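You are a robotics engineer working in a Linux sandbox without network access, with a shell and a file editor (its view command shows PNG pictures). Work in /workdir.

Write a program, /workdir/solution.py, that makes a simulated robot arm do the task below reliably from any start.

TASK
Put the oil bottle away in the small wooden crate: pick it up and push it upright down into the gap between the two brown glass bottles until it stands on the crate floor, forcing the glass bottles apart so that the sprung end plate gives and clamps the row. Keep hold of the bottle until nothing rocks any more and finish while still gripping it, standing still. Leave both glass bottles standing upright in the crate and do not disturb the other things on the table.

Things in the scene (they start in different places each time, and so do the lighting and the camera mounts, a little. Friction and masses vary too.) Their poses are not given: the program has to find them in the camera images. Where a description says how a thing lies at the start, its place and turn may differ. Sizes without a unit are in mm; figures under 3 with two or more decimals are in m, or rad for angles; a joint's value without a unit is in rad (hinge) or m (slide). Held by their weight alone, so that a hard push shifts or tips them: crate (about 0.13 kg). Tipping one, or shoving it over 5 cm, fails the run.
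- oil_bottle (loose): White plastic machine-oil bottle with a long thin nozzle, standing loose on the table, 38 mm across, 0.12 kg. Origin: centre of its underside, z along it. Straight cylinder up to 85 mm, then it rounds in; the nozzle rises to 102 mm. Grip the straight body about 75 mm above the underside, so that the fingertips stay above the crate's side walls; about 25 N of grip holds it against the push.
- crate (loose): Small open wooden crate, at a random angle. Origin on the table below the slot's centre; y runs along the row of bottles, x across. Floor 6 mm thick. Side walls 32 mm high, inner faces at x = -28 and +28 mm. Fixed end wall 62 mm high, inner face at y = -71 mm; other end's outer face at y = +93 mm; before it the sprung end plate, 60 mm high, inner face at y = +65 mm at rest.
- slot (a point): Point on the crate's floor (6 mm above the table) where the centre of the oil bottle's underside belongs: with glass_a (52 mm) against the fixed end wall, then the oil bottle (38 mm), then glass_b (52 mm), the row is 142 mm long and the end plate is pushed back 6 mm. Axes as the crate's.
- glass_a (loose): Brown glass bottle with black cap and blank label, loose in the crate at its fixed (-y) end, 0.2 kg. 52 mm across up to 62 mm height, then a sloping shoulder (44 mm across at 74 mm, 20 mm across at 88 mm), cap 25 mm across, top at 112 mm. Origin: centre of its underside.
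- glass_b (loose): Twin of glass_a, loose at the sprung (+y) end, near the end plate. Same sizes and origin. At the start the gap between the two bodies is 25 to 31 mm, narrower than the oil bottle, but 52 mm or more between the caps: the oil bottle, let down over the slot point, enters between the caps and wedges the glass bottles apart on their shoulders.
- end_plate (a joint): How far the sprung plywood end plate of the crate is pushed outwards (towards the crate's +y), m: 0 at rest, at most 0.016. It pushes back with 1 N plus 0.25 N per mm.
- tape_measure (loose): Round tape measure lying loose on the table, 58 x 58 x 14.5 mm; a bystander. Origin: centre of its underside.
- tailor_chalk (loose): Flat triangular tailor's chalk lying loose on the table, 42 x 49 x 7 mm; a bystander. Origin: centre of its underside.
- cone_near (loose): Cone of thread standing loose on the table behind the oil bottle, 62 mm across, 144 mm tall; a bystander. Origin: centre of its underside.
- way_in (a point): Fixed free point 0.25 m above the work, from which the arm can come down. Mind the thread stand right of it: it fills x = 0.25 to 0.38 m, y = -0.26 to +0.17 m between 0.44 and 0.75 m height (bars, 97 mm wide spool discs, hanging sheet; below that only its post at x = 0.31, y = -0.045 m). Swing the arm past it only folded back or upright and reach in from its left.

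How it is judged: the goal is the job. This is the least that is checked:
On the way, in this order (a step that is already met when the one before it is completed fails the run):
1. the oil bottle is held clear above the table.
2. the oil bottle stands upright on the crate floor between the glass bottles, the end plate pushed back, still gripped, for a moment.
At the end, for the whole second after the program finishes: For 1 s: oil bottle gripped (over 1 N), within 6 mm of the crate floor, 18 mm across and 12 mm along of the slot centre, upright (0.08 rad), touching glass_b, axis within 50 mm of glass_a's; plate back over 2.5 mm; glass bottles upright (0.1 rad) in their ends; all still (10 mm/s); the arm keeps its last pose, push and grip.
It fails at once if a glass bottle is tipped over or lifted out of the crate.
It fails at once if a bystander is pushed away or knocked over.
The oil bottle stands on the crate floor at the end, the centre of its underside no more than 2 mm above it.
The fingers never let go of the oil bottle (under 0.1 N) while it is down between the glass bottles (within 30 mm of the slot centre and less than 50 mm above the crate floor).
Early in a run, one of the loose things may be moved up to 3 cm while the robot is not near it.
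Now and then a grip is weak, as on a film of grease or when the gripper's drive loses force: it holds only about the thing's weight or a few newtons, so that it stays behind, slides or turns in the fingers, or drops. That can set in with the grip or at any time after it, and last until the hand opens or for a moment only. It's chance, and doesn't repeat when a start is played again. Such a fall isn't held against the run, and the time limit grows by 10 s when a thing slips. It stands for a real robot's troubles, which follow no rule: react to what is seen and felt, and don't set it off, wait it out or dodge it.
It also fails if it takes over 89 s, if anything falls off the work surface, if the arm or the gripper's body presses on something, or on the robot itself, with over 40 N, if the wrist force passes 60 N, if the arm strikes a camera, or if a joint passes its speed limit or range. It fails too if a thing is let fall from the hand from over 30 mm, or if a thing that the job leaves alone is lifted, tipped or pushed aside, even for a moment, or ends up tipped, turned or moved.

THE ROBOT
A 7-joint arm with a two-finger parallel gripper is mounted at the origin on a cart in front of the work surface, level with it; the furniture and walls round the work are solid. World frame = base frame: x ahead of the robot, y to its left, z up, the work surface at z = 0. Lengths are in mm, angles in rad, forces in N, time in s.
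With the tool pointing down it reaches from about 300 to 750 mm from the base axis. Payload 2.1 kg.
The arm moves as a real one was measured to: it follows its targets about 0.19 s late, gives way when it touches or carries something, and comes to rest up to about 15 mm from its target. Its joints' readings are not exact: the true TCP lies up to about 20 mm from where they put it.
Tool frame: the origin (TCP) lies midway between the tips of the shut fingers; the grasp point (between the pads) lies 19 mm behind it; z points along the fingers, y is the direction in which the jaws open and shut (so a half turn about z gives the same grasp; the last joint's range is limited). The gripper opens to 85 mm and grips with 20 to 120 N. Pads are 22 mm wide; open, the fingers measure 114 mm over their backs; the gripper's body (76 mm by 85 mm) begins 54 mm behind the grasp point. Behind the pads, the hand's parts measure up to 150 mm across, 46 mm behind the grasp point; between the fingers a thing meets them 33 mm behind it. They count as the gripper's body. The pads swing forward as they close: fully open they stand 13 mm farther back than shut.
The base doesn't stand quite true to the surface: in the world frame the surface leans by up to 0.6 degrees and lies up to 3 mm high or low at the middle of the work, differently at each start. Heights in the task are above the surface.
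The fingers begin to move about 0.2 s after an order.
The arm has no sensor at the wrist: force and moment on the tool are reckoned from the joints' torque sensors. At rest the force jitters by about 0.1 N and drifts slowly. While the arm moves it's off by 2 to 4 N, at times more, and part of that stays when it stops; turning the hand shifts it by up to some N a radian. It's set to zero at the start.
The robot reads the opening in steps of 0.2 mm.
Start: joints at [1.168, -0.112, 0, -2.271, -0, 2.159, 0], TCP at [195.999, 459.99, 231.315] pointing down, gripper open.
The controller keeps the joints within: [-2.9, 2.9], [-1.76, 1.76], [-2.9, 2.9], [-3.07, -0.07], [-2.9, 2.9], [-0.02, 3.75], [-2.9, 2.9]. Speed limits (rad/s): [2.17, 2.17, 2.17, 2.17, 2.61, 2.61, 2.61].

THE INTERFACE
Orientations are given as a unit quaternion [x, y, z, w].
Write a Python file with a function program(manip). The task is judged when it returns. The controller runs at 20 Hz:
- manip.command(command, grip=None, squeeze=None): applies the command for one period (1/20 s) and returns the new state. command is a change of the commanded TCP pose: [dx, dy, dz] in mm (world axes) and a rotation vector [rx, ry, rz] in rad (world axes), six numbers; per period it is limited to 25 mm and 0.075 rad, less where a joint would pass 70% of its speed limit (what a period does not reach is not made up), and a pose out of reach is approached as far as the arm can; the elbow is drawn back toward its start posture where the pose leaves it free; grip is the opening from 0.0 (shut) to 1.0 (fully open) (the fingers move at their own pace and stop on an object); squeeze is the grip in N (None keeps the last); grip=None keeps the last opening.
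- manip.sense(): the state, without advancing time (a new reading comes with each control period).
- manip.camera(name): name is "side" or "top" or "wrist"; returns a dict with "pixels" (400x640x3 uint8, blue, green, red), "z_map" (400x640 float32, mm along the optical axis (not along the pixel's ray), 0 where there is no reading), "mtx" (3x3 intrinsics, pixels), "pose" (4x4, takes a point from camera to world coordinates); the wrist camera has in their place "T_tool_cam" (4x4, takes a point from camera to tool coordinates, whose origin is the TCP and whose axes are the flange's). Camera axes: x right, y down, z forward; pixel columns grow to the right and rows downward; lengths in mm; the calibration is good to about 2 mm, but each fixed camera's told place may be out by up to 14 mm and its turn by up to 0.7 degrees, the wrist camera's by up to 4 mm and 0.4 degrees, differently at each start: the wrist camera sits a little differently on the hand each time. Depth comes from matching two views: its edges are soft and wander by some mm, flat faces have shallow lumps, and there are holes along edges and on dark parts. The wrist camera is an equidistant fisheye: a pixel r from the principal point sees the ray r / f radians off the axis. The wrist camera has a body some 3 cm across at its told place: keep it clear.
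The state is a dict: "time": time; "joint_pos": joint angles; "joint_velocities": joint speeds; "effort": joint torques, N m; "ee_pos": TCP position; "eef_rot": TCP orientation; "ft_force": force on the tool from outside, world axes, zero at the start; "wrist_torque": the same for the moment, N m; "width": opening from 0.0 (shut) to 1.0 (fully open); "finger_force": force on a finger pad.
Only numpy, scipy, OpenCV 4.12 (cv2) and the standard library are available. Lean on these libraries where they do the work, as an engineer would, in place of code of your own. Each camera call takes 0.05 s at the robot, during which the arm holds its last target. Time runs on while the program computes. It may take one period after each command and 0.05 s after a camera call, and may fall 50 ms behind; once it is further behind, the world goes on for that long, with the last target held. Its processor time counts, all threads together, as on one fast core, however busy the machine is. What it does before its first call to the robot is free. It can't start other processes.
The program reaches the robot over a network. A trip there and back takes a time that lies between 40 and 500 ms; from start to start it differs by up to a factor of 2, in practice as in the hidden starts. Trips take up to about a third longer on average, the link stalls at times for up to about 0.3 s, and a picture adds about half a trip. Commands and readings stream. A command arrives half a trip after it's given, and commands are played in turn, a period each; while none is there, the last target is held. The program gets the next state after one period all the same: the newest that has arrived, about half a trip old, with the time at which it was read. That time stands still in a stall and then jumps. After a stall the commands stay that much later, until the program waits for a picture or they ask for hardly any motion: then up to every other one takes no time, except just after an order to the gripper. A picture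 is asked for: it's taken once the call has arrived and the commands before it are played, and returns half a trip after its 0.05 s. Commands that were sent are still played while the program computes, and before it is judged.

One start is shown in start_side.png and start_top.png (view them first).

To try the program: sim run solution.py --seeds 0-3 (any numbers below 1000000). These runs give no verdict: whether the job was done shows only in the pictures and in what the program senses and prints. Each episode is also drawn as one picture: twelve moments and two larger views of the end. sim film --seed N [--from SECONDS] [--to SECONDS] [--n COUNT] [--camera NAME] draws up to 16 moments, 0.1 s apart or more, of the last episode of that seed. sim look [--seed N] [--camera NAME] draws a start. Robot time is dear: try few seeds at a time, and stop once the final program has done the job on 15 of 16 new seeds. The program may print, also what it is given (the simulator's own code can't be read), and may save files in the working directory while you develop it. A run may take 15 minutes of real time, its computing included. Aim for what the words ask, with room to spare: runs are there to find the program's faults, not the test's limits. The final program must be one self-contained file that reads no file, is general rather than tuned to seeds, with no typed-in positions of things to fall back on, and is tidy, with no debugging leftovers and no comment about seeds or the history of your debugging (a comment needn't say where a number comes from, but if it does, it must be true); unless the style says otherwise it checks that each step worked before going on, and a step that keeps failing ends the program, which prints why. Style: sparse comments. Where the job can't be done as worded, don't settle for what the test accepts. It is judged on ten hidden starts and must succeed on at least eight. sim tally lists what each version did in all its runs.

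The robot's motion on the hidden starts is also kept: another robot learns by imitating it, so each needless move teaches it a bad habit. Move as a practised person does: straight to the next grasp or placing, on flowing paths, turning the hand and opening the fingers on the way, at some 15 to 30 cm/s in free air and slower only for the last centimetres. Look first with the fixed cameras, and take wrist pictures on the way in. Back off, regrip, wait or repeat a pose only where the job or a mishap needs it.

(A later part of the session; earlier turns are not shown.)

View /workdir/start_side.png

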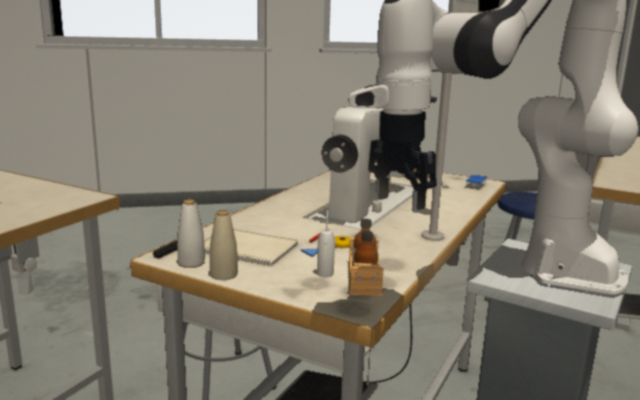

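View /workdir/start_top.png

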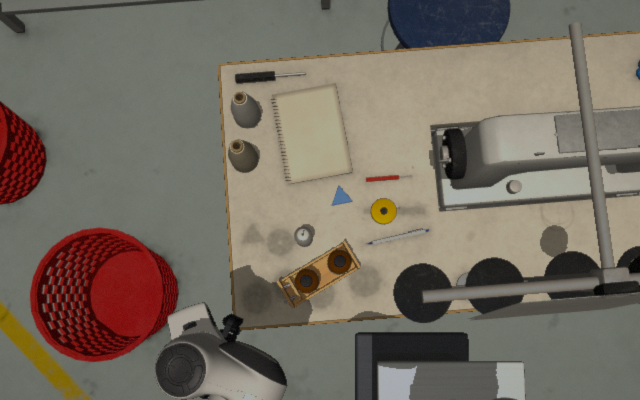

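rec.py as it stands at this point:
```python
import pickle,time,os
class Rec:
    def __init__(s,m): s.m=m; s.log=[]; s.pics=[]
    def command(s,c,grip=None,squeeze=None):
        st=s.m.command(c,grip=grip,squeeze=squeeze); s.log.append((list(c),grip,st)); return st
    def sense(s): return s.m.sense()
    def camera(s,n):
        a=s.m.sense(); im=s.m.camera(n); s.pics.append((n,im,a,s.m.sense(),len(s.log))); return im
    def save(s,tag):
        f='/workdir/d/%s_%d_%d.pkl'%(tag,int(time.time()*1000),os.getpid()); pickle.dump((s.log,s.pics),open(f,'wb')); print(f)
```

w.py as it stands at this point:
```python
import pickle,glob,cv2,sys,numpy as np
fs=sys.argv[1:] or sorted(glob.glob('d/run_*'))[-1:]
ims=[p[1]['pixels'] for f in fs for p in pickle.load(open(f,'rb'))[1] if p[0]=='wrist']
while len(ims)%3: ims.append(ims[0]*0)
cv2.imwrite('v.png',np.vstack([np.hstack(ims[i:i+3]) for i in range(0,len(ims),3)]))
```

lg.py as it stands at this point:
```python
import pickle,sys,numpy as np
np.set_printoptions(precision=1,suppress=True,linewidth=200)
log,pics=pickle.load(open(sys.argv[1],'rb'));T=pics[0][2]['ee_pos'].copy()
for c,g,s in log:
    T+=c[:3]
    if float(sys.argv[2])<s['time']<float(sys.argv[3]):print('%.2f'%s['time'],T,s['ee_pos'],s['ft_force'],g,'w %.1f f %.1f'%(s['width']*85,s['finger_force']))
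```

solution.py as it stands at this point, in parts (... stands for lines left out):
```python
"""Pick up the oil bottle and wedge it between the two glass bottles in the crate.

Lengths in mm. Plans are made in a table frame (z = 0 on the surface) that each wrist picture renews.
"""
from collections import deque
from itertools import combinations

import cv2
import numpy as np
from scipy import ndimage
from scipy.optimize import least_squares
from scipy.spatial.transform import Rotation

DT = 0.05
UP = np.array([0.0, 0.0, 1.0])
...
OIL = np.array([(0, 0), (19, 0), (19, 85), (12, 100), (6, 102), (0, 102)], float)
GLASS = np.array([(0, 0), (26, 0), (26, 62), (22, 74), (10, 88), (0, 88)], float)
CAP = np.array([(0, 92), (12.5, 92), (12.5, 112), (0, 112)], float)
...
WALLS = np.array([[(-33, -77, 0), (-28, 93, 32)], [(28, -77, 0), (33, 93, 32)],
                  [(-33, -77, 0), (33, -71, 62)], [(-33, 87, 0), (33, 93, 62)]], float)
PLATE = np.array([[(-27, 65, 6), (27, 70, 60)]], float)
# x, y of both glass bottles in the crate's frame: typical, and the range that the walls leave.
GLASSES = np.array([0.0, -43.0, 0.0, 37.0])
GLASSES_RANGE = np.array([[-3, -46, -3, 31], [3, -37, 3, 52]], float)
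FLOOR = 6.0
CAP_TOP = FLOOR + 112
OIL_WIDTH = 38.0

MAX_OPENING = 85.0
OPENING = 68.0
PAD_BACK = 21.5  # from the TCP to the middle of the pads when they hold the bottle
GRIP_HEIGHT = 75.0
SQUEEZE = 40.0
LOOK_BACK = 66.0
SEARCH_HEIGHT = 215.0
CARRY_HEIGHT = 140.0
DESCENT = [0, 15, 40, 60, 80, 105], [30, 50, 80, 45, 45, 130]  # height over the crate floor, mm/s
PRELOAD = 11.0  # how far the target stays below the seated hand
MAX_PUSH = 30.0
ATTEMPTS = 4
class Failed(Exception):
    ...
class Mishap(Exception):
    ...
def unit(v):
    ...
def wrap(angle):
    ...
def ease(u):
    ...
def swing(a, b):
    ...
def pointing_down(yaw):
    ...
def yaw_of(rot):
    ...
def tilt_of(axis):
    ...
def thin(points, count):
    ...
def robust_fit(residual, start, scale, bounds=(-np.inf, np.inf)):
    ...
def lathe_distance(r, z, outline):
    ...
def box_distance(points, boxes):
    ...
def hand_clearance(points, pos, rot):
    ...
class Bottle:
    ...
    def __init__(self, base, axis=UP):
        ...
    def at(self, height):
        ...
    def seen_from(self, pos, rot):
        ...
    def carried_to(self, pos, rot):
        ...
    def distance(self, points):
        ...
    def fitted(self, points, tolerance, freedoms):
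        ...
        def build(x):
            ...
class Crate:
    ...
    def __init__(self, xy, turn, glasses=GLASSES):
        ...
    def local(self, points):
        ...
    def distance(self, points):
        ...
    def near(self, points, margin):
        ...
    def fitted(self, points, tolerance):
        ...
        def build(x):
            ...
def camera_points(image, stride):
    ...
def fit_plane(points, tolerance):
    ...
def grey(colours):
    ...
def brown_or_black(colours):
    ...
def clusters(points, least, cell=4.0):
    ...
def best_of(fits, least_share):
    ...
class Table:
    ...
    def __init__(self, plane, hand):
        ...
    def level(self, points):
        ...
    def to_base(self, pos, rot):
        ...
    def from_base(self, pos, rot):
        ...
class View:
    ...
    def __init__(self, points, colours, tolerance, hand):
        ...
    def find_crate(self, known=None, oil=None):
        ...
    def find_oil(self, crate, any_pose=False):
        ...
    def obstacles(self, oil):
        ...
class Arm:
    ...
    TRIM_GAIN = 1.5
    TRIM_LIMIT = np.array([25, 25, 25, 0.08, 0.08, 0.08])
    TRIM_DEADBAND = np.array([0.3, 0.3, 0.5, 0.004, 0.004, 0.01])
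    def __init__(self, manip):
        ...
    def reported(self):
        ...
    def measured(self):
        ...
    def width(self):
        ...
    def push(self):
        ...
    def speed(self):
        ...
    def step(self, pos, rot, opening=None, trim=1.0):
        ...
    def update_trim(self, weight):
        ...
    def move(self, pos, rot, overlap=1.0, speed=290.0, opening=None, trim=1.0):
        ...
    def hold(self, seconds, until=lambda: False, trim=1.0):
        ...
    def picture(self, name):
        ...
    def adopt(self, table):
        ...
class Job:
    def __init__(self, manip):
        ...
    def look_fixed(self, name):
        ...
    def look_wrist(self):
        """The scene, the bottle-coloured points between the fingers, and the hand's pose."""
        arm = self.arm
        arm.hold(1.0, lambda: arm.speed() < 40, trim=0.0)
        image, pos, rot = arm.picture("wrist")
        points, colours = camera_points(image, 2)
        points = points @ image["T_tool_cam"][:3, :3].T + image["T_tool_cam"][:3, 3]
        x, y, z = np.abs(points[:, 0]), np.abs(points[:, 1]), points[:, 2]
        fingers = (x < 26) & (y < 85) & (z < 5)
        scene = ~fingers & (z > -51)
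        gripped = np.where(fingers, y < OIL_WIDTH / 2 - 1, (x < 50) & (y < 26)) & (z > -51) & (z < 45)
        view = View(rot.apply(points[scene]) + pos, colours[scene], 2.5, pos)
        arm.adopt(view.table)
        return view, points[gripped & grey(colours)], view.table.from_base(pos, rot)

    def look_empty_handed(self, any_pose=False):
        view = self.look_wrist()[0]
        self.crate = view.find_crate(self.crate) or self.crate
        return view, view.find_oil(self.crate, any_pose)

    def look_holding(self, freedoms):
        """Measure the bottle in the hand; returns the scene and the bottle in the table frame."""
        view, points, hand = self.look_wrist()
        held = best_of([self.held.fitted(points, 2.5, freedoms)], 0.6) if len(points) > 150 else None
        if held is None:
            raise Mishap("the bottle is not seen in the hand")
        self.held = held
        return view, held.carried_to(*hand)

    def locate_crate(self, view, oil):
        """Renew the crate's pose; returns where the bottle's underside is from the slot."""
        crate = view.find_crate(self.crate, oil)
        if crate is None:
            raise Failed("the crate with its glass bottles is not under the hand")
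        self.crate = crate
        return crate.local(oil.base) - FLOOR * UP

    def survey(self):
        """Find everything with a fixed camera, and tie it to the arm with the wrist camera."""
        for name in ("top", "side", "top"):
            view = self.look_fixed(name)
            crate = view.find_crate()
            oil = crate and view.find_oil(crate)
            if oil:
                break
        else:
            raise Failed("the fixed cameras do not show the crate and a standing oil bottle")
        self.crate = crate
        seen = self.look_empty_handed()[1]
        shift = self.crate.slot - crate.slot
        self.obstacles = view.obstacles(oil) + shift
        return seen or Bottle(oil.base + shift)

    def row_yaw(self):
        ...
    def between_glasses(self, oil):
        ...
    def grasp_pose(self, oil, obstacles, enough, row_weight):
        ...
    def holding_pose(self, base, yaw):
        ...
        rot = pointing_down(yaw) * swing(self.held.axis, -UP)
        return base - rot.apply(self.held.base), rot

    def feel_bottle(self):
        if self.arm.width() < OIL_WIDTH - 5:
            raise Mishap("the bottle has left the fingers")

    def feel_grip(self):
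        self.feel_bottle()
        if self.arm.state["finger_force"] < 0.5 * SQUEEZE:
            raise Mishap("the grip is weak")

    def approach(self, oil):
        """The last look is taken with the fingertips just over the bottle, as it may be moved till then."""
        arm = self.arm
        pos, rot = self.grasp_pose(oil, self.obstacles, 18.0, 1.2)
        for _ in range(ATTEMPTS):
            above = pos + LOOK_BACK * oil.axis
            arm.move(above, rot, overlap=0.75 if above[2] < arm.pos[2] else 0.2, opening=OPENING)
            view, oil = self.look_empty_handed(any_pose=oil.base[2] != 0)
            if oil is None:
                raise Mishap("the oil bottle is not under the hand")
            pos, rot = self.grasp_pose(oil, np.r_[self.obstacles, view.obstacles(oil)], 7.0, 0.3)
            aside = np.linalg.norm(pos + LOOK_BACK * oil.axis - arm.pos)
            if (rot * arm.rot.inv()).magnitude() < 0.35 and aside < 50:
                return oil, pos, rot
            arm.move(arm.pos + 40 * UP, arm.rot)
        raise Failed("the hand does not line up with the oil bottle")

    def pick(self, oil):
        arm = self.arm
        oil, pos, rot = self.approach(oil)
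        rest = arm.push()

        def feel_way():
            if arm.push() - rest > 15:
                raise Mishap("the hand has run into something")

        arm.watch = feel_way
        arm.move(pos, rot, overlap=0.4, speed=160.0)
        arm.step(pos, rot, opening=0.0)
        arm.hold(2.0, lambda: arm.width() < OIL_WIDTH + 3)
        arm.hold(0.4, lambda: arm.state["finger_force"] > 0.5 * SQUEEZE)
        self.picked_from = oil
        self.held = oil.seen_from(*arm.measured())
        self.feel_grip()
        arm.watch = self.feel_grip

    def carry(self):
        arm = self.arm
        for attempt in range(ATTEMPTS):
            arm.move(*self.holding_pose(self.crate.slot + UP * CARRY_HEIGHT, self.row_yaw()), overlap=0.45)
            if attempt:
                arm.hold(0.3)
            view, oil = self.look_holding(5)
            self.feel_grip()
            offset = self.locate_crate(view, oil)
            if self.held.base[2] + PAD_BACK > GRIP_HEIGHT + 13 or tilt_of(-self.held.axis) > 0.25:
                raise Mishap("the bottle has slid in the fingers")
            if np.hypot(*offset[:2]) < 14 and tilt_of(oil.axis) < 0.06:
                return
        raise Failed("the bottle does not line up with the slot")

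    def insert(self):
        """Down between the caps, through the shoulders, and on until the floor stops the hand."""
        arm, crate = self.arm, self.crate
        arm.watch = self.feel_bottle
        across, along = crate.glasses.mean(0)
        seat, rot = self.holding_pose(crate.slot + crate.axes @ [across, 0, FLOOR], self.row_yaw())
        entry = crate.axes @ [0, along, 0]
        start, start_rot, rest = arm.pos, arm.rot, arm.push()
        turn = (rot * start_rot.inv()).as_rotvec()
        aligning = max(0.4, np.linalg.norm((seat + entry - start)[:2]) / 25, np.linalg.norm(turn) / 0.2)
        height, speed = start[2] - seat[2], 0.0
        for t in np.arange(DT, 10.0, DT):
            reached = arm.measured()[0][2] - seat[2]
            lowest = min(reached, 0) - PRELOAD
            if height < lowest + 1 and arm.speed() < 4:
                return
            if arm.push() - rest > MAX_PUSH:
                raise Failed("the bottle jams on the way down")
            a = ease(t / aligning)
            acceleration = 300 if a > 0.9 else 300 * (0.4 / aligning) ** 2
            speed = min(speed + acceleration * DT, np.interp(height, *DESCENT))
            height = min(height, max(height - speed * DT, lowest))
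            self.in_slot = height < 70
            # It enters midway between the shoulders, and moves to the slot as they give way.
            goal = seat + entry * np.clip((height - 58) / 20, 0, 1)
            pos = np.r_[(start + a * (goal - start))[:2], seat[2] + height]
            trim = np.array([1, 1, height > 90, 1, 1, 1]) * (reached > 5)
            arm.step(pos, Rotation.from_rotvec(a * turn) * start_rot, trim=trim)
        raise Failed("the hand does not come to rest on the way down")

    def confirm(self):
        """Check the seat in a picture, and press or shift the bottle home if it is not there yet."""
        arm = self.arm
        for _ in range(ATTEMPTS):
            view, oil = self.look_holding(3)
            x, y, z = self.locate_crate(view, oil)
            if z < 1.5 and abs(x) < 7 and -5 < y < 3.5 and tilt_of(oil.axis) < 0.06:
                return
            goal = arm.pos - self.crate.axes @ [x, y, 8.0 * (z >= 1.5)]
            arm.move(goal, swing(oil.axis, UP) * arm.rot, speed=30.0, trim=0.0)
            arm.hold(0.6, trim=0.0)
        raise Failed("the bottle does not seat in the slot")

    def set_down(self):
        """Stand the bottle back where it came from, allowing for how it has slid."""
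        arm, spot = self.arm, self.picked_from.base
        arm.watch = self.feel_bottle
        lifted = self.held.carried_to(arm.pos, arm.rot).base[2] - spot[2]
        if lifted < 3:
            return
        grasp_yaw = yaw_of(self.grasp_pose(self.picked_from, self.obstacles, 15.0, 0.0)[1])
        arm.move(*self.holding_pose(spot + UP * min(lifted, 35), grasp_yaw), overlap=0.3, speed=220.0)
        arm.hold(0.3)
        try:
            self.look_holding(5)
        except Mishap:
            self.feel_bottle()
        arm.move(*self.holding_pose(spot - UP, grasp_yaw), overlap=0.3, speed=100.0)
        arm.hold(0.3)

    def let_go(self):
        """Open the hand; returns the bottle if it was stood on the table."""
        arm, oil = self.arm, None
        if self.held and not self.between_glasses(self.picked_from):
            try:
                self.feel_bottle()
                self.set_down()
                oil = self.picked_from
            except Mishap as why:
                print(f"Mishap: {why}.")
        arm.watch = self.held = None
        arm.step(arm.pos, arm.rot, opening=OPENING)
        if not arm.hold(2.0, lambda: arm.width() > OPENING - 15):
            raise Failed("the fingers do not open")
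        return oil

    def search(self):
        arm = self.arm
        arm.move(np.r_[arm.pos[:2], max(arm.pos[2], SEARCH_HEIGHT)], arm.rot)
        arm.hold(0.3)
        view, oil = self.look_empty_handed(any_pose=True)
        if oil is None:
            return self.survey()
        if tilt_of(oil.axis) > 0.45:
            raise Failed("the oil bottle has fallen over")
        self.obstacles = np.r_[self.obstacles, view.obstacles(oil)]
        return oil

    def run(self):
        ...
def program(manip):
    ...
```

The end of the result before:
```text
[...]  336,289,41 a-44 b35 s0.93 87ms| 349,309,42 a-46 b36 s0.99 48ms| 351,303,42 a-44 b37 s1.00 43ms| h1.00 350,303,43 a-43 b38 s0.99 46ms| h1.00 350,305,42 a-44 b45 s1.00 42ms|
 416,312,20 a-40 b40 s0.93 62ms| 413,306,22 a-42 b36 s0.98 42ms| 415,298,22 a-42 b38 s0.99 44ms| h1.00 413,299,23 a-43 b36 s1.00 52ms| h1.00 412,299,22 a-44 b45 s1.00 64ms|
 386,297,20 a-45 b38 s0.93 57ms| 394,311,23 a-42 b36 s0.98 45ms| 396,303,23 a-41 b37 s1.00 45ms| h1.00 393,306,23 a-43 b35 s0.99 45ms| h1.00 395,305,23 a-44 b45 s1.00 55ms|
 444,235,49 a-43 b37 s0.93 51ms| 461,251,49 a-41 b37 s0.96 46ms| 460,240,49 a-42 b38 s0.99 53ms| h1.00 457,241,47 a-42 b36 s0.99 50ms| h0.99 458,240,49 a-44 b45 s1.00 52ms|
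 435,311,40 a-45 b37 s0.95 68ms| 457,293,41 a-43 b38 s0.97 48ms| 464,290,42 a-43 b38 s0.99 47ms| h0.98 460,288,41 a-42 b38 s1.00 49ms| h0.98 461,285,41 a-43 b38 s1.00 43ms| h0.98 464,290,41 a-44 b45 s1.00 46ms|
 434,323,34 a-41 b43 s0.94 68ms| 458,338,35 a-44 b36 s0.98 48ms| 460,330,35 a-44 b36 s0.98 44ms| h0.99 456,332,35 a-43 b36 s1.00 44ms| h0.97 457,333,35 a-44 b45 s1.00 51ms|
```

```bash
cd /workdir; python3 - <<'E'
s=open('solution.py').read()
s=s.replace("any_pose=oil.base[2] != 0","any_pose=abs(oil.base[2]) > 1 or tilt_of(oil.axis) > 0.02")
s=s.replace('''        self.picked_from = oil
''','''        if arm.width() > OIL_WIDTH + 5:
            raise Mishap("the fingers have not closed on the bottle")
        self.picked_from = oil
''')
open('solution.py','w').write(s)
E
cat > devlib.py <<'E'
import sys; sys.path.insert(0,'/workdir')
import numpy as np, solution
from rec import Rec
class Fault(Rec):
    def __init__(s,m,when,width,fake=False): super().__init__(m); s.when=when; s.w=width; s.t0=None; s.on=0; s.fake=fake
    def command(s,c,grip=None,squeeze=None):
        st=s.m.sense()
        if s.t0 is None and st['finger_force']>20: s.t0=st; s.top=0
        if s.t0 is not None: s.top=max(s.top,st['ee_pos'][2]-s.t0['ee_pos'][2])
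        if s.on==1 and grip is not None and grip>0.5: s.on=2
        if s.on==0 and s.t0 is not None and s.when(st['time']-s.t0['time'],st['ee_pos'][2]-s.t0['ee_pos'][2],s.top):
            s.on=1; print('FAULT',st['time'],st['ee_pos'])
            if s.w: grip=s.w/85
            s.k=0
        elif s.on==1 and s.w and s.w>38:
            s.k+=1
            if s.k==4: grip=0.0
        st=dict(super().command(c,grip,squeeze))
        if s.on==1 and s.fake: st['finger_force']=2.0
        return st
    def sense(s):
        st=dict(s.m.sense())
        if s.on==1 and s.fake: st['finger_force']=2.0
        return st
def trace():
    J=solution.Job
    for n in ('pick','carry','insert','confirm','set_down','search','locate_crate','look_holding','look_empty_handed'):
        def mk(f,n):
            def g(self,*a,**k):
                r=f(self,*a,**k);x=''
                if n=='locate_crate': x=(r,self.crate.glasses.ravel(),round(float(solution.tilt_of(a[1].axis)),3))
                if n=='look_holding': x=(self.held.base,self.held.axis)
                if n=='look_empty_handed' and r[1]: x=(r[1].base,r[1].axis)
                print('%.2f'%self.arm.state['time'],n,*x,'f%.1f'%self.arm.state['finger_force']);return r
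            return g
        setattr(J,n,mk(getattr(J,n),n))
def go(m,tag='run'):
    np.set_printoptions(precision=2,suppress=True,linewidth=200);trace()
    try: solution.program(m)
    finally: m.save(tag)
E
mk(){ echo "import sys; sys.path.insert(0,'/workdir')
from devlib import *
def program(m): go($2,'$1')" > $1.py; }
mk dev "Rec(m)"
mk f1 "Fault(m,lambda t,z,top:z>110,0,True)"
mk f2 "Fault(m,lambda t,z,top:top>120 and z<top-45,37.6)"
mk f3 "Fault(m,lambda t,z,top:top>120 and z<top-14,42)"
mk f4 "Fault(m,lambda t,z,top:t>0.05,37.6)"
sim run f1.py --seeds 30; sim run f2.py --seeds 31; sim run f3.py --seeds 32;  sim run f4.py --seeds 33
```

```text
seed 30: ran (18.34 s, 0.13 s of it while the program computed)
  peaks (forces smoothed over 0.04 s; joint_speed as a share of its limit): {'wrist_N': 8.32, 'joint_speed': 0.58}
  printed:
    0.45 look_empty_handed [502.91 426.46   0.  ] [0. 0. 1.] f0.0
    3.23 look_empty_handed [502.84 418.97   0.  ] [0. 0. 1.] f0.0
    4.63 pick f40.8
    FAULT 5.5917 [506.2  423.06 176.09]
    Mishap: the grip is weak.
    7.51 look_holding [-0.99  1.02 52.85] [ 0.   -0.01 -1.  ] f2.0
    8.71 set_down f2.0
    10.29 look_empty_handed [501.38 416.74   0.  ] [0. 0. 1.] f0.0
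    11.74 pick f40.5
    13.82 look_holding [-1.28  0.97 55.17] [-0.   -0.01 -1.  ] f40.4
    13.82 locate_crate [  2.27  -3.83 133.98] [  0.54 -42.75   0.    37.  ] 0.012 f40.4
    13.82 carry f40.4
    16.68 insert f41.0
    16.93 look_holding [-1.3   0.86 55.1 ] [-0.   -0.01 -1.  ] f41.1
    16.93 locate_crate [-3.04 -0.5   0.21] [  2.04 -44.04   1.03  44.55] 0.01 f41.1
    16.93 confirm f41.1
    Done: the oil bottle stands clamped in the slot, held with 41 N.
    /workdir/d/f1_1799214385881_2512.pkl
seed 30 drawn, picture: /workdir/pics/film_55_30.png
1 run
seed 31: ran (13.6 s, 0.19 s of it while the program computed)
  peaks (forces smoothed over 0.04 s; joint_speed as a share of its limit): {'wrist_N': 5.26, 'joint_speed': 0.55}
  printed:
    0.54 look_empty_handed [502.55 446.22   0.  ] [0. 0. 1.] f0.0
    3.43 look_empty_handed [492.1  446.27   0.  ] [0. 0. 1.] f0.0
    4.88 pick f40.4
    6.81 look_holding [-1.27 -2.33 53.27] [ 0.01  0.   -1.  ] f40.4
    6.81 locate_crate [  3.62   1.49 133.12] [  0.2  -43.68   2.48  37.12] 0.019 f40.4
    6.81 carry f40.4
    FAULT 7.8167 [456.8  335.33 159.1 ]
    11.92 insert f0.4
    Stopped: the bottle is not seen in the hand, and it must not be let go in the slot.
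    /workdir/d/f2_1799214415275_2531.pkl
seed 31 drawn, picture: /workdir/pics/film_56_31.png
1 run
seed 32: ran (12.39 s, 0.38 s of it while the program computed)
  peaks (forces smoothed over 0.04 s; joint_speed as a share of its limit): {'wrist_N': 3.21, 'joint_speed': 0.46}
  printed:
    0.46 look_empty_handed [513.98 427.43   0.  ] [0. 0. 1.] f0.0
    3.37 look_empty_handed [515.63 421.61   0.  ] [0. 0. 1.] f0.0
    4.83 pick f40.5
    7.61 look_holding [ 0.3   0.88 52.9 ] [-0.01  0.   -1.  ] f40.3
    7.61 locate_crate [  3.65   3.07 136.7 ] [  0.5  -42.62   0.27  35.53] 0.017 f40.3
    7.61 carry f40.3
    FAULT 8.3 [470.68 275.64 192.14]
    Mishap: the bottle has left the fingers.
    Mishap: the bottle has left the fingers.
    10.89 look_empty_handed [445.01 256.57  50.6 ] [0.85 0.53 0.  ] f0.0
    Stopped: the oil bottle has fallen over.
    /workdir/d/f3_1799214449437_2550.pkl
seed 32 drawn, picture: /workdir/pics/film_57_32.png
1 run
seed 33: stopped at 8.52 s: the arm or the gripper's body pressed on something with over 40 N (arm wrist1 on sewing_table_stand_c8) (8.52 s, 0.07 s of it while the program computed)
  peaks (forces smoothed over 0.04 s; joint_speed as a share of its limit): {'wrist_N': 28.82, 'joint_speed': 0.68}
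  printed:
    0.46 look_empty_handed [444.2  429.81   0.  ] [0. 0. 1.] f0.0
    2.84 look_empty_handed [449.12 426.24   0.  ] [0. 0. 1.] f0.0
    4.28 pick f40.9
    FAULT 4.3333 [448.71 426.19  63.42]
    Mishap: the grip is weak.
    5.92 look_holding [-10.07  -4.15  33.34] [ 0.42  0.36 -0.83] f0.8
    8.02 set_down f11.7
    /workdir/d/f4_1799214475268_2571.pkl
seed 33 drawn, picture: /workdir/pics/film_58_33.png
1 run
```

```bash
cd /workdir; python3 w.py d/f4_* d/f2_* d/f3_*; python3 lg.py d/f4_* 4.2 5.9;  python3 lg.py d/f2_* 7.6 12 | awk 'NR%3==0'
```

View /workdir/v.png

View /workdir/pics/film_56_31.png

```text
4.23 [449.7 429.9  63. ] [448.2 425.6  62.7] [-0.2 -2.2  0.9] None w 42.5 f 0.0
4.28 [449.7 429.9  63. ] [448.5 425.9  63.1] [-0.7 -2.9  0. ] None w 36.5 f 40.9
4.33 [449.8 429.9  63.2] [448.7 426.2  63.4] [ 0.1 -2.3 -0.4] None w 36.5 f 40.7
4.38 [449.8 429.9  64.6] [448.6 426.2  63.3] [-0.1 -2.5 -0.8] 0.4423529411764706 w 36.5 f 40.7
4.43 [449.8 429.9  67.9] [448.6 426.2  63.3] [-0.6 -3.  -0.7] None w 36.5 f 40.8
4.48 [449.8 429.9  73.6] [448.5 426.3  63.3] [-0.2 -2.6 -0.8] None w 36.5 f 40.8
4.54 [449.8 429.9  81.7] [448.5 426.4  63.3] [-0.4 -2.9 -0.7] None w 36.5 f 40.8
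4.59 [449.9 429.9  92. ] [448.4 426.4  63.2] [-0.2 -2.8 -0.6] None w 36.5 f 40.8
4.64 [449.9 429.9 104.3] [448.4 426.4  63.2] [-0.3 -2.8 -0.8] None w 36.5 f 40.8
4.68 [449.9 429.9 117.9] [448.5 426.5  63.4] [-0.3 -2.8 -1.3] None w 37.5 f 3.5
4.73 [449.9 429.9 117.9] [449.  427.1  64.5] [-0.6 -2.9 -2. ] None w 37.5 f 0.4
4.78 [449.9 429.9 117.9] [450.1 428.4  67.4] [-1.1 -3.7 -2.9] None w 37.5 f 0.4
4.84 [449.7 429.7 117.9] [451.6 430.   73.6] [-0.8 -3.5 -3.2] None w 37.5 f 0.3
4.89 [449.4 429.3 117.9] [452.4 431.1  81.5] [-1.5 -3.7 -3.4] None w 37.5 f 0.3
4.93 [449.1 428.9 117.9] [453.1 432.1  89.5] [-1.8 -3.  -1.9] None w 37.5 f 0.1
4.98 [448.9 428.8 117.9] [453.8 433.2  99.2] [-1.6 -1.3 -0.6] None w 37.5 f 0.0
5.04 [448.9 428.8 117.1] [454.4 434.1 109. ] [-1.8 -1.3 -0.2] None w 37.5 f 0.0
5.08 [448.9 428.8 114.7] [454.4 434.3 114.1] [-2.1 -1.2  0.4] None w 37.5 f 0.0
5.13 [448.5 428.2 110.7] [454.2 434.3 118.2] [-1.8 -1.3 -0. ] None w 37.5 f 0.0
5.19 [448.1 427.6 106.1] [454.  434.2 120.5] [-2.4 -1.3 -0.2] None w 37.5 f 0.0
5.24 [447.8 427.1 101.8] [453.8 434.  120.8] [-2.  -1.4 -0.9] None w 37.5 f 0.0
5.28 [447.5 426.5  98.8] [453.5 433.8 120.4] [-2.1 -1.4 -1. ] None w 37.5 f 0.0
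5.34 [447.2 426.   97.6] [452.7 433.2 119.2] [-1.5 -0.9  0.3] None w 37.5 f 0.0
5.38 [446.9 425.5  97.5] [451.9 432.5 117.7] [-1.8 -0.4  0.9] None w 37.5 f 0.0
5.43 [446.7 425.   97.5] [450.8 431.4 115.2] [-2.   0.4  0.5] None w 37.5 f 0.0
5.48 [446.6 424.6  97.5] [449.5 430.  112. ] [-1.9  0.8  0.5] None w 37.5 f 0.0
5.54 [446.6 424.4  97.5] [448.1 428.4 108. ] [-2.2  1.  -0.5] None w 37.5 f 0.0
5.59 [446.6 424.2  97.5] [447.2 427.2 104.9] [-1.8 -0.3 -1. ] None w 37.5 f 0.0
5.63 [446.7 424.1  97.5] [446.8 426.5 103. ] [-1.  -0.1  1.2] None w 37.5 f 1.0
5.69 [446.8 424.1  97.5] [446.9 425.9 102.1] [-1.2 -0.2  1.4] None w 37.5 f 1.0
7.71 [459.6 336.3 145.3] [457.4 336.1 170.5] [-0.7  0.6 -0.6] None w 36.5 f 40.4
7.86 [459.4 337.3 138.6] [456.7 335.2 155.6] [-2.1 -0.2 -1.3] 0.4423529411764706 w 36.5 f 40.4
8.01 [459.2 338.3 131.8] [456.7 335.6 146.8] [-1.5  0.7 -1.1] None w 36.5 f 40.4
8.17 [459.4 338.7 124.6] [456.9 336.5 141.1] [-2.1  1.1 -1. ] None w 36.5 f 40.4
8.32 [459.5 338.7 115.3] [457.  337.5 136. ] [-3.4  1.2  0.3] None w 37.5 f 1.1
8.46 [459.6 338.7 103.9] [456.8 338.4 131.1] [-3.3  0.4  0.3] None w 37.5 f 1.3
8.62 [459.8 338.7  93.8] [456.3 338.  121.7] [-5.3  0.3  0.7] None w 37.5 f 1.3
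8.76 [460.  338.9  85.5] [456.2 337.6 110.8] [-5.1  0.1 -0.5] None w 37.5 f 1.3
8.89 [460.3 339.1  78.6] [456.  337.6 100.6] [-5.4  0.1 -0. ] None w 37.5 f 1.2
8.89 [460.4 339.2  73.1] [456.  337.6 100.6] [-5.4  0.1 -0. ] None w 37.5 f 1.2
9.22 [460.5 339.3  68.4] [456.1 338.   83.3] [-3.7  0.1 -0.2] None w 37.5 f 1.1
9.36 [460.8 339.5  63.9] [456.1 337.9  81.5] [-3.8  0.2  0.4] None w 37.5 f 1.2
9.51 [461.1 339.6  60.3] [456.4 338.3  79.4] [-4.1  0.2  1.1] None w 37.5 f 1.1
9.66 [461.3 339.7  60.3] [456.8 338.7  74.9] [-4.5  0.5 -0.2] None w 37.5 f 1.0
9.82 [461.3 339.7  60.3] [457.1 338.3  70.5] [-4.7  0.3  0.6] None w 37.5 f 0.6
9.97 [461.3 339.7  58. ] [457.5 337.9  67.2] [-4.3 -0.5 -0.2] None w 37.5 f 0.6
10.11 [461.3 339.7  55.3] [457.6 337.7  65.2] [-4.5 -0.1 -0.5] None w 37.5 f 0.5
10.27 [461.3 339.7  54.2] [457.7 337.7  64.3] [-4.6  0.1  0.2] None w 37.5 f 0.7
10.41 [461.3 339.7  52.8] [457.8 337.7  62.6] [-4.8 -0.  -0.4] None w 37.5 f 0.7
10.56 [461.3 339.7  50.7] [457.9 337.6  60.4] [-4.7 -0.4 -0.7] None w 37.5 f 0.6
10.71 [461.3 339.7  48.9] [457.9 337.6  58.8] [-4.7 -0.2 -0.5] None w 37.5 f 0.6
10.86 [461.3 339.7  47.5] [458.  337.7  57.2] [-4.6  0.  -0.4] None w 37.5 f 0.6
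11.01 [461.3 339.7  45.5] [458.  337.6  55.3] [-4.8  0.  -0.3] None w 37.5 f 0.5
11.16 [461.3 339.7  43.7] [458.1 337.6  53.5] [-4.7  0.3 -0.2] None w 37.5 f 0.5
11.31 [461.3 339.7  41.9] [458.1 337.6  51.8] [-4.2  0.2 -0.1] None w 37.5 f 0.5
11.46 [461.3 339.7  40.2] [458.2 337.7  49.9] [-3.6  0.2  0. ] None w 37.5 f 0.5
11.61 [461.3 339.7  38.3] [458.2 337.6  48.1] [-3.8  0.2  0.2] None w 37.5 f 0.4
11.75 [461.3 339.7  36.3] [458.1 337.7  46.2] [-4.1  0.6  0.4] None w 37.5 f 0.0
11.92 [461.3 339.7  34.8] [458.1 338.   45.2] [-4.9  0.2  2.8] None w 37.5 f 0.4
```

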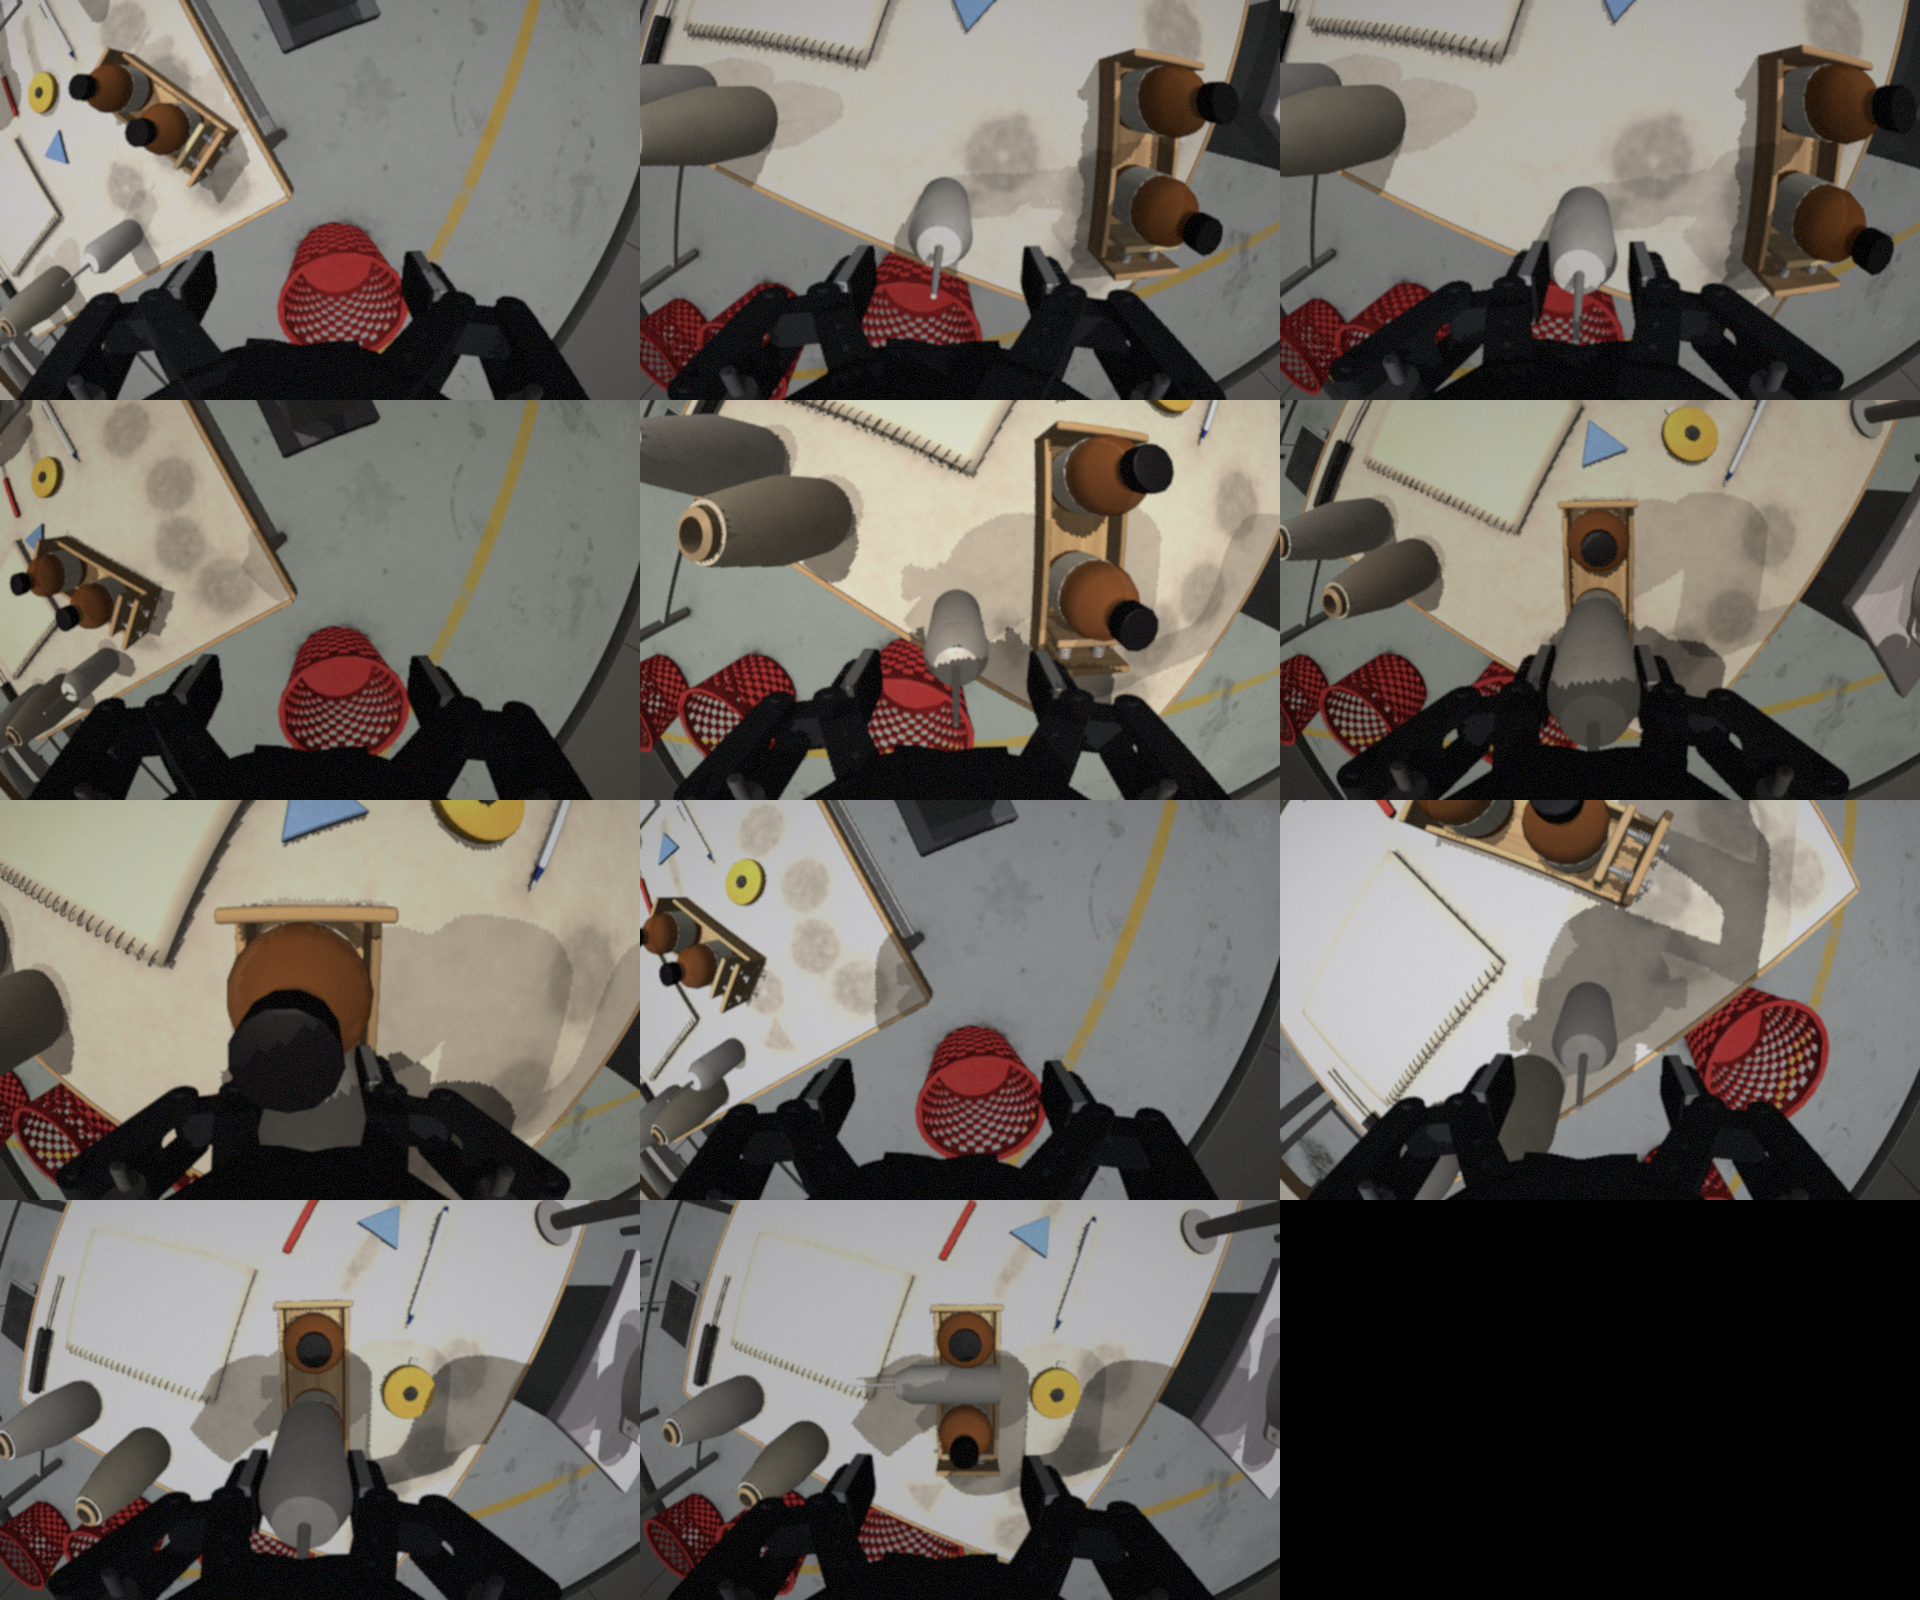

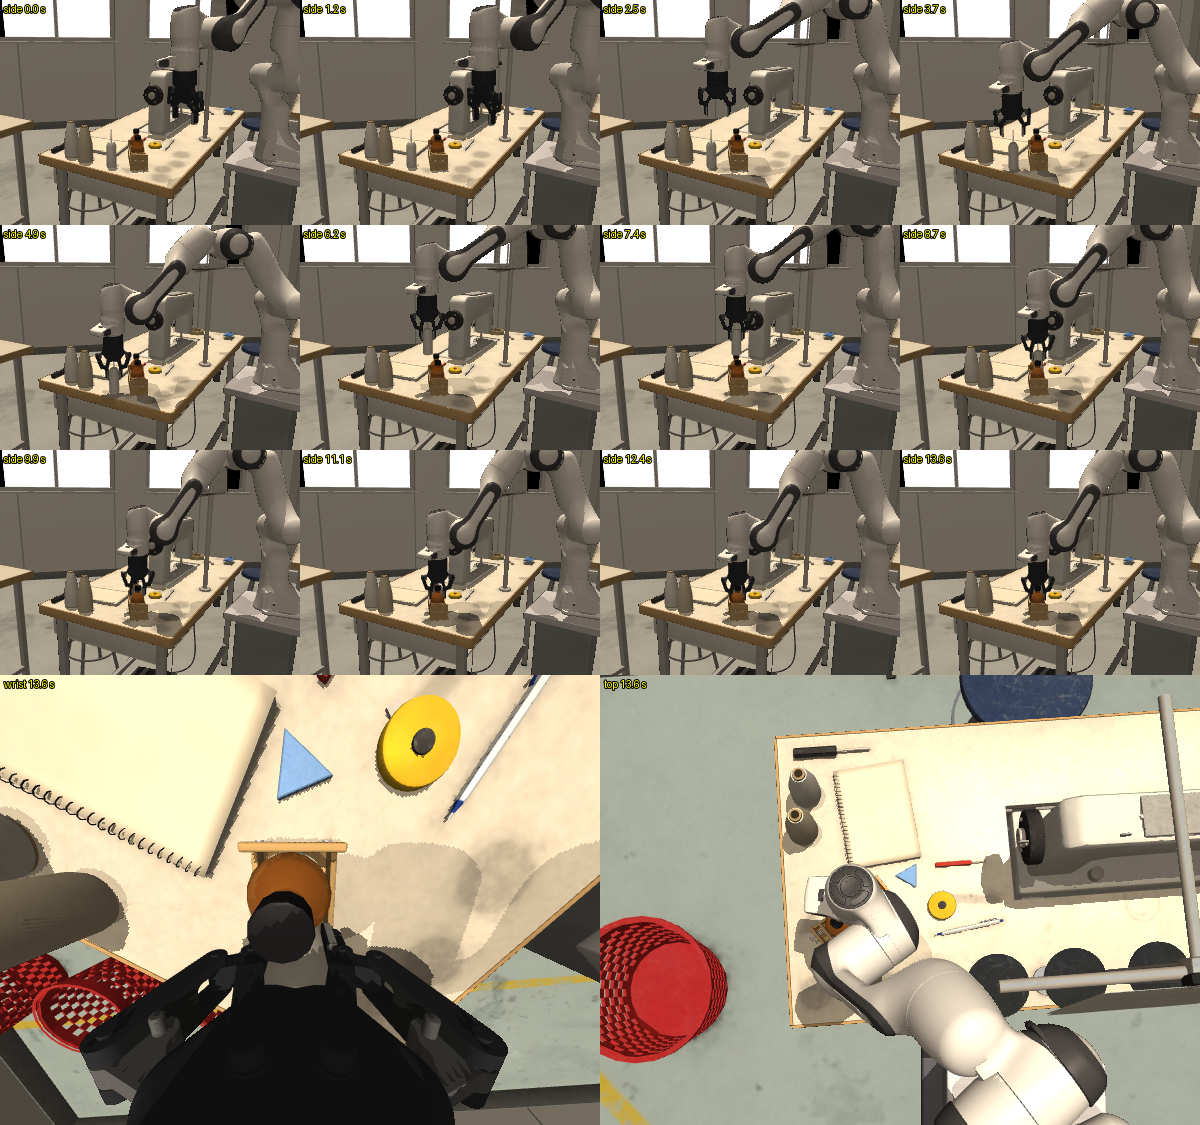

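```bash
cd /workdir; python3 - <<'E'
s=open('solution.py').read()
def rep(a,b):
    global s
    assert s.count(a)==1,a
    s=s.replace(a,b)
rep('''        held = best_of([self.held.fitted(points, 2.5, freedoms)], 0.6) if len(points) > 150 else None
        if held is None:
            raise Mishap("the bottle is not seen in the hand")
''','''        points = points[np.hypot(*(points - self.held.at(GRIP_HEIGHT))[:, :2].T) < 30]
        fits = []
        for slide in (0, 15, 30, -15) if len(points) > 150 else ():
            fits.append(Bottle(self.held.at(-slide), self.held.axis).fitted(points, 2.5, freedoms))
            if fits[-1][1] > 0.9:
                break
        held = best_of(fits, 0.7)
        if held is None or tilt_of(-held.axis) > 0.5:
            raise Mishap("the bottle is not seen upright in the hand")
''')
rep('''    def feel_grip(self):
        self.feel_bottle()
        if self.arm.state["finger_force"] < 0.5 * SQUEEZE:
            raise Mishap("the grip is weak")
''','''    def firm(self):
        return self.arm.state["finger_force"] > 0.5 * SQUEEZE

    def feel_grip(self):
        """Past halfway to the crate, a weak grip is left to be renewed there."""
        self.feel_bottle()
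        back, on = (np.hypot(*(p - self.arm.pos)[:2]) for p in (self.picked_from.base, self.crate.slot))
        if back < on and not self.firm():
            raise Mishap("the grip is weak")

    def close(self):
        arm = self.arm
        arm.step(arm.pos, arm.rot, opening=0.0)
        if not arm.hold(2.0, lambda: arm.width() < OIL_WIDTH + 4):
            raise Mishap("the fingers have not closed on the bottle")
        arm.hold(0.4, self.firm)
        self.feel_bottle()

    def open(self, opening):
        arm = self.arm
        arm.watch = None
        arm.step(arm.pos, arm.rot, opening=opening)
        if not arm.hold(2.0, lambda: arm.width() > opening - 8):
            raise Failed("the fingers do not open")
''')
rep('''        arm.step(pos, rot, opening=0.0)
        arm.hold(2.0, lambda: arm.width() < OIL_WIDTH + 3)
        arm.hold(0.4, lambda: arm.state["finger_force"] > 0.5 * SQUEEZE)
        if arm.width() > OIL_WIDTH + 5:
            raise Mishap("the fingers have not closed on the bottle")
''','''        self.close()
''')
rep('''            view, oil = self.look_holding(5)
            self.feel_grip()
''','''            view, oil = self.look_holding(5)
''')
rep("tilt_of(-self.held.axis) > 0.25","tilt_of(-self.held.axis) > 0.12 + tilt_of(self.picked_from.axis)") if 0 else rep("tilt_of(-self.held.axis) > 0.25","tilt_of(-self.held.axis) > 0.12")
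rep('''    def insert(self):
        """Down between the caps, through the shoulders, and on until the floor stops the hand."""
''','''    def insert(self):
        if not self.push_down(firm_only=True):
            print("Mishap: the grip is weak; renewing it while the bottle rests on the glass shoulders.")
            self.open(OIL_WIDTH + 16)
            self.close()
            self.locate_crate(*self.look_holding(5))
            self.push_down(firm_only=False)

    def push_down(self, firm_only):
        """Down between the caps and through the shoulders until the floor stops the hand.

        With firm_only, a grip that weakens in time ends it on the shoulders, and False is returned.
        """
''')
rep('''        height, speed = start[2] - seat[2], 0.0
''','''        height, speed, weak = start[2] - seat[2], 0.0, False
''')
rep('''            lowest = min(reached, 0) - PRELOAD
            if height < lowest + 1 and arm.speed() < 4:
                return
''','''            weak = weak or (firm_only and height > SHOULDERS - 4 and not self.firm())
            lowest = SHOULDERS if weak else min(reached, 0) - PRELOAD
            if height < lowest + 1 and reached < lowest + 25 and arm.speed() < 4:
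                if reached < -3:  # the bottle has slid up the pads
                    self.held = Bottle(self.held.at(-reached), self.held.axis)
                return not weak
''')
rep("self.in_slot = height < 70","self.in_slot = height < SHOULDERS - 4")
rep("CAP_TOP = FLOOR + 112\n","CAP_TOP = FLOOR + 112\nSHOULDERS = 68.0  # height over the crate floor at which the oil bottle rests on the glass\n")
rep('''        arm = self.arm
        for _ in range(ATTEMPTS):
            view, oil = self.look_holding(3)
            x, y, z = self.locate_crate(view, oil)
''','''        arm = self.arm
        for tries_left in (2, 1, 0):
            view, oil = self.look_holding(3)
            x, y, z = self.locate_crate(view, oil)
''')
rep('''            goal = arm.pos - self.crate.axes @ [x, y, 8.0 * (z >= 1.5)]
            arm.move(goal, swing(oil.axis, UP) * arm.rot, speed=30.0, trim=0.0)
            arm.hold(0.6, trim=0.0)
''','''            if tries_left:
                goal = arm.pos - self.crate.axes @ [x, y, 7.0 * (z >= 1.5)]
                arm.move(goal, swing(oil.axis, UP) * arm.rot, speed=30.0, trim=0.0)
                arm.hold(0.6, trim=0.0)
''')
a=s.index("        grasp_yaw = yaw_of(");b=s.index("    def let_go")
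s=s[:a]+'''        rot = self.grasp_pose(self.picked_from, self.obstacles, 15.0, 0.0)[1]
        arm.move(spot + UP * min(lifted, 35) - rot.apply(self.held.base), rot, overlap=0.3, speed=220.0)
        arm.hold(0.3)
        with suppress(Mishap):
            self.look_holding(5)
        arm.move(spot - UP - rot.apply(self.held.base), rot, overlap=0.3, speed=100.0)
        arm.hold(0.3)

'''+s[b:]
a=s.index("    def let_go");b=s.index("    def search")
s=s[:a]+'''    def let_go(self):
        """Open the hand; returns the bottle if it was stood on the table first."""
        oil = None
        if self.held and not self.between_glasses(self.picked_from):
            with suppress(Mishap):
                self.feel_bottle()
                self.set_down()
                oil = self.picked_from
        self.held = None
        self.open(OPENING)
        return oil

'''+s[b:]
rep("from collections import deque\n","from collections import deque\nfrom contextlib import suppress\n")
open('solution.py','w').write(s)
E
sed -i 's/^if 0//' devlib.py
mk(){ echo "import sys; sys.path.insert(0,'/workdir')
from devlib import *
def program(m): go($2,'$1')" > $1.py; }
mk f5 "Fault(m,lambda t,z,top:top>120 and z<top-14,37.45)"
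sim run f2.py --seeds 31; sim run f5.py --seeds 32;  sim run f4.py --seeds 33
```

```text
seed 31: ran (11.97 s, 0.12 s of it while the program computed)
  peaks (forces smoothed over 0.04 s; joint_speed as a share of its limit): {'wrist_N': 5.31, 'joint_speed': 0.55}
  printed:
    0.53 look_empty_handed [502.38 445.74   0.  ] [0. 0. 1.] f0.0
    3.37 look_empty_handed [491.99 446.16   0.  ] [0. 0. 1.] f0.0
    4.82 pick f40.4
    6.77 look_holding [-1.19 -2.33 53.28] [ 0.  0. -1.] f40.4
    6.77 locate_crate [  3.41   2.14 133.05] [ -0.23 -43.02   1.43  37.73] 0.02 f40.4
    6.77 carry f40.4
    FAULT 7.7083 [456.39 335.26 159.93]
    10.16 insert f0.7
    10.54 look_holding [ 1.44 -2.21 45.37] [ 0.  0. -1.] f0.6
    10.54 locate_crate [-2.74 -0.07 -0.06] [  2.27 -43.75  -1.12  38.97] 0.004 f0.6
    10.54 confirm f0.6
    Done: the oil bottle stands clamped in the slot, held with 1 N.
    /workdir/d/f2_1799214574874_2643.pkl
seed 31 drawn, picture: /workdir/pics/film_59_31.png
1 run
seed 32: ran (13.72 s, 0.21 s of it while the program computed)
  peaks (forces smoothed over 0.04 s; joint_speed as a share of its limit): {'wrist_N': 3.2, 'joint_speed': 0.46}
  printed:
    0.44 look_empty_handed [513.93 426.99   0.  ] [0. 0. 1.] f0.0
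    3.31 look_empty_handed [515.52 421.45   0.  ] [0. 0. 1.] f0.0
    4.77 pick f40.6
    7.54 look_holding [ 0.67  1.74 52.89] [-0.01 -0.01 -1.  ] f40.5
    7.54 locate_crate [  4.68   3.48 136.75] [  0.82 -42.28   0.95  35.66] 0.009 f40.5
    7.54 carry f40.5
    FAULT 8.2 [469.62 274.76 192.34]
    Mishap: the grip is weak; renewing it while the bottle rests on the glass shoulders.
    Mishap: the bottle has left the fingers.
    12.28 look_empty_handed [443.2  249.49  38.75] [0.52 0.35 0.78] f0.0
    Stopped: the oil bottle has fallen over.
    /workdir/d/f5_1799214608245_2662.pkl
seed 32 drawn, picture: /workdir/pics/film_60_32.png
1 run
seed 33: ran (7.75 s, 0.07 s of it while the program computed)
  peaks (forces smoothed over 0.04 s; joint_speed as a share of its limit): {'wrist_N': 4.12, 'joint_speed': 0.58}
  printed:
    0.45 look_empty_handed [444.44 430.07   0.  ] [0. 0. 1.] f0.0
    2.83 look_empty_handed [449.08 426.2    0.  ] [0. 0. 1.] f0.0
    Mishap: the hand has run into something.
    FAULT 4.3833 [448.61 426.14  63.34]
    Stopped: the fingers do not open.
    /workdir/d/f4_1799214629628_2681.pkl
seed 33 drawn, picture: /workdir/pics/film_61_33.png
1 run
```

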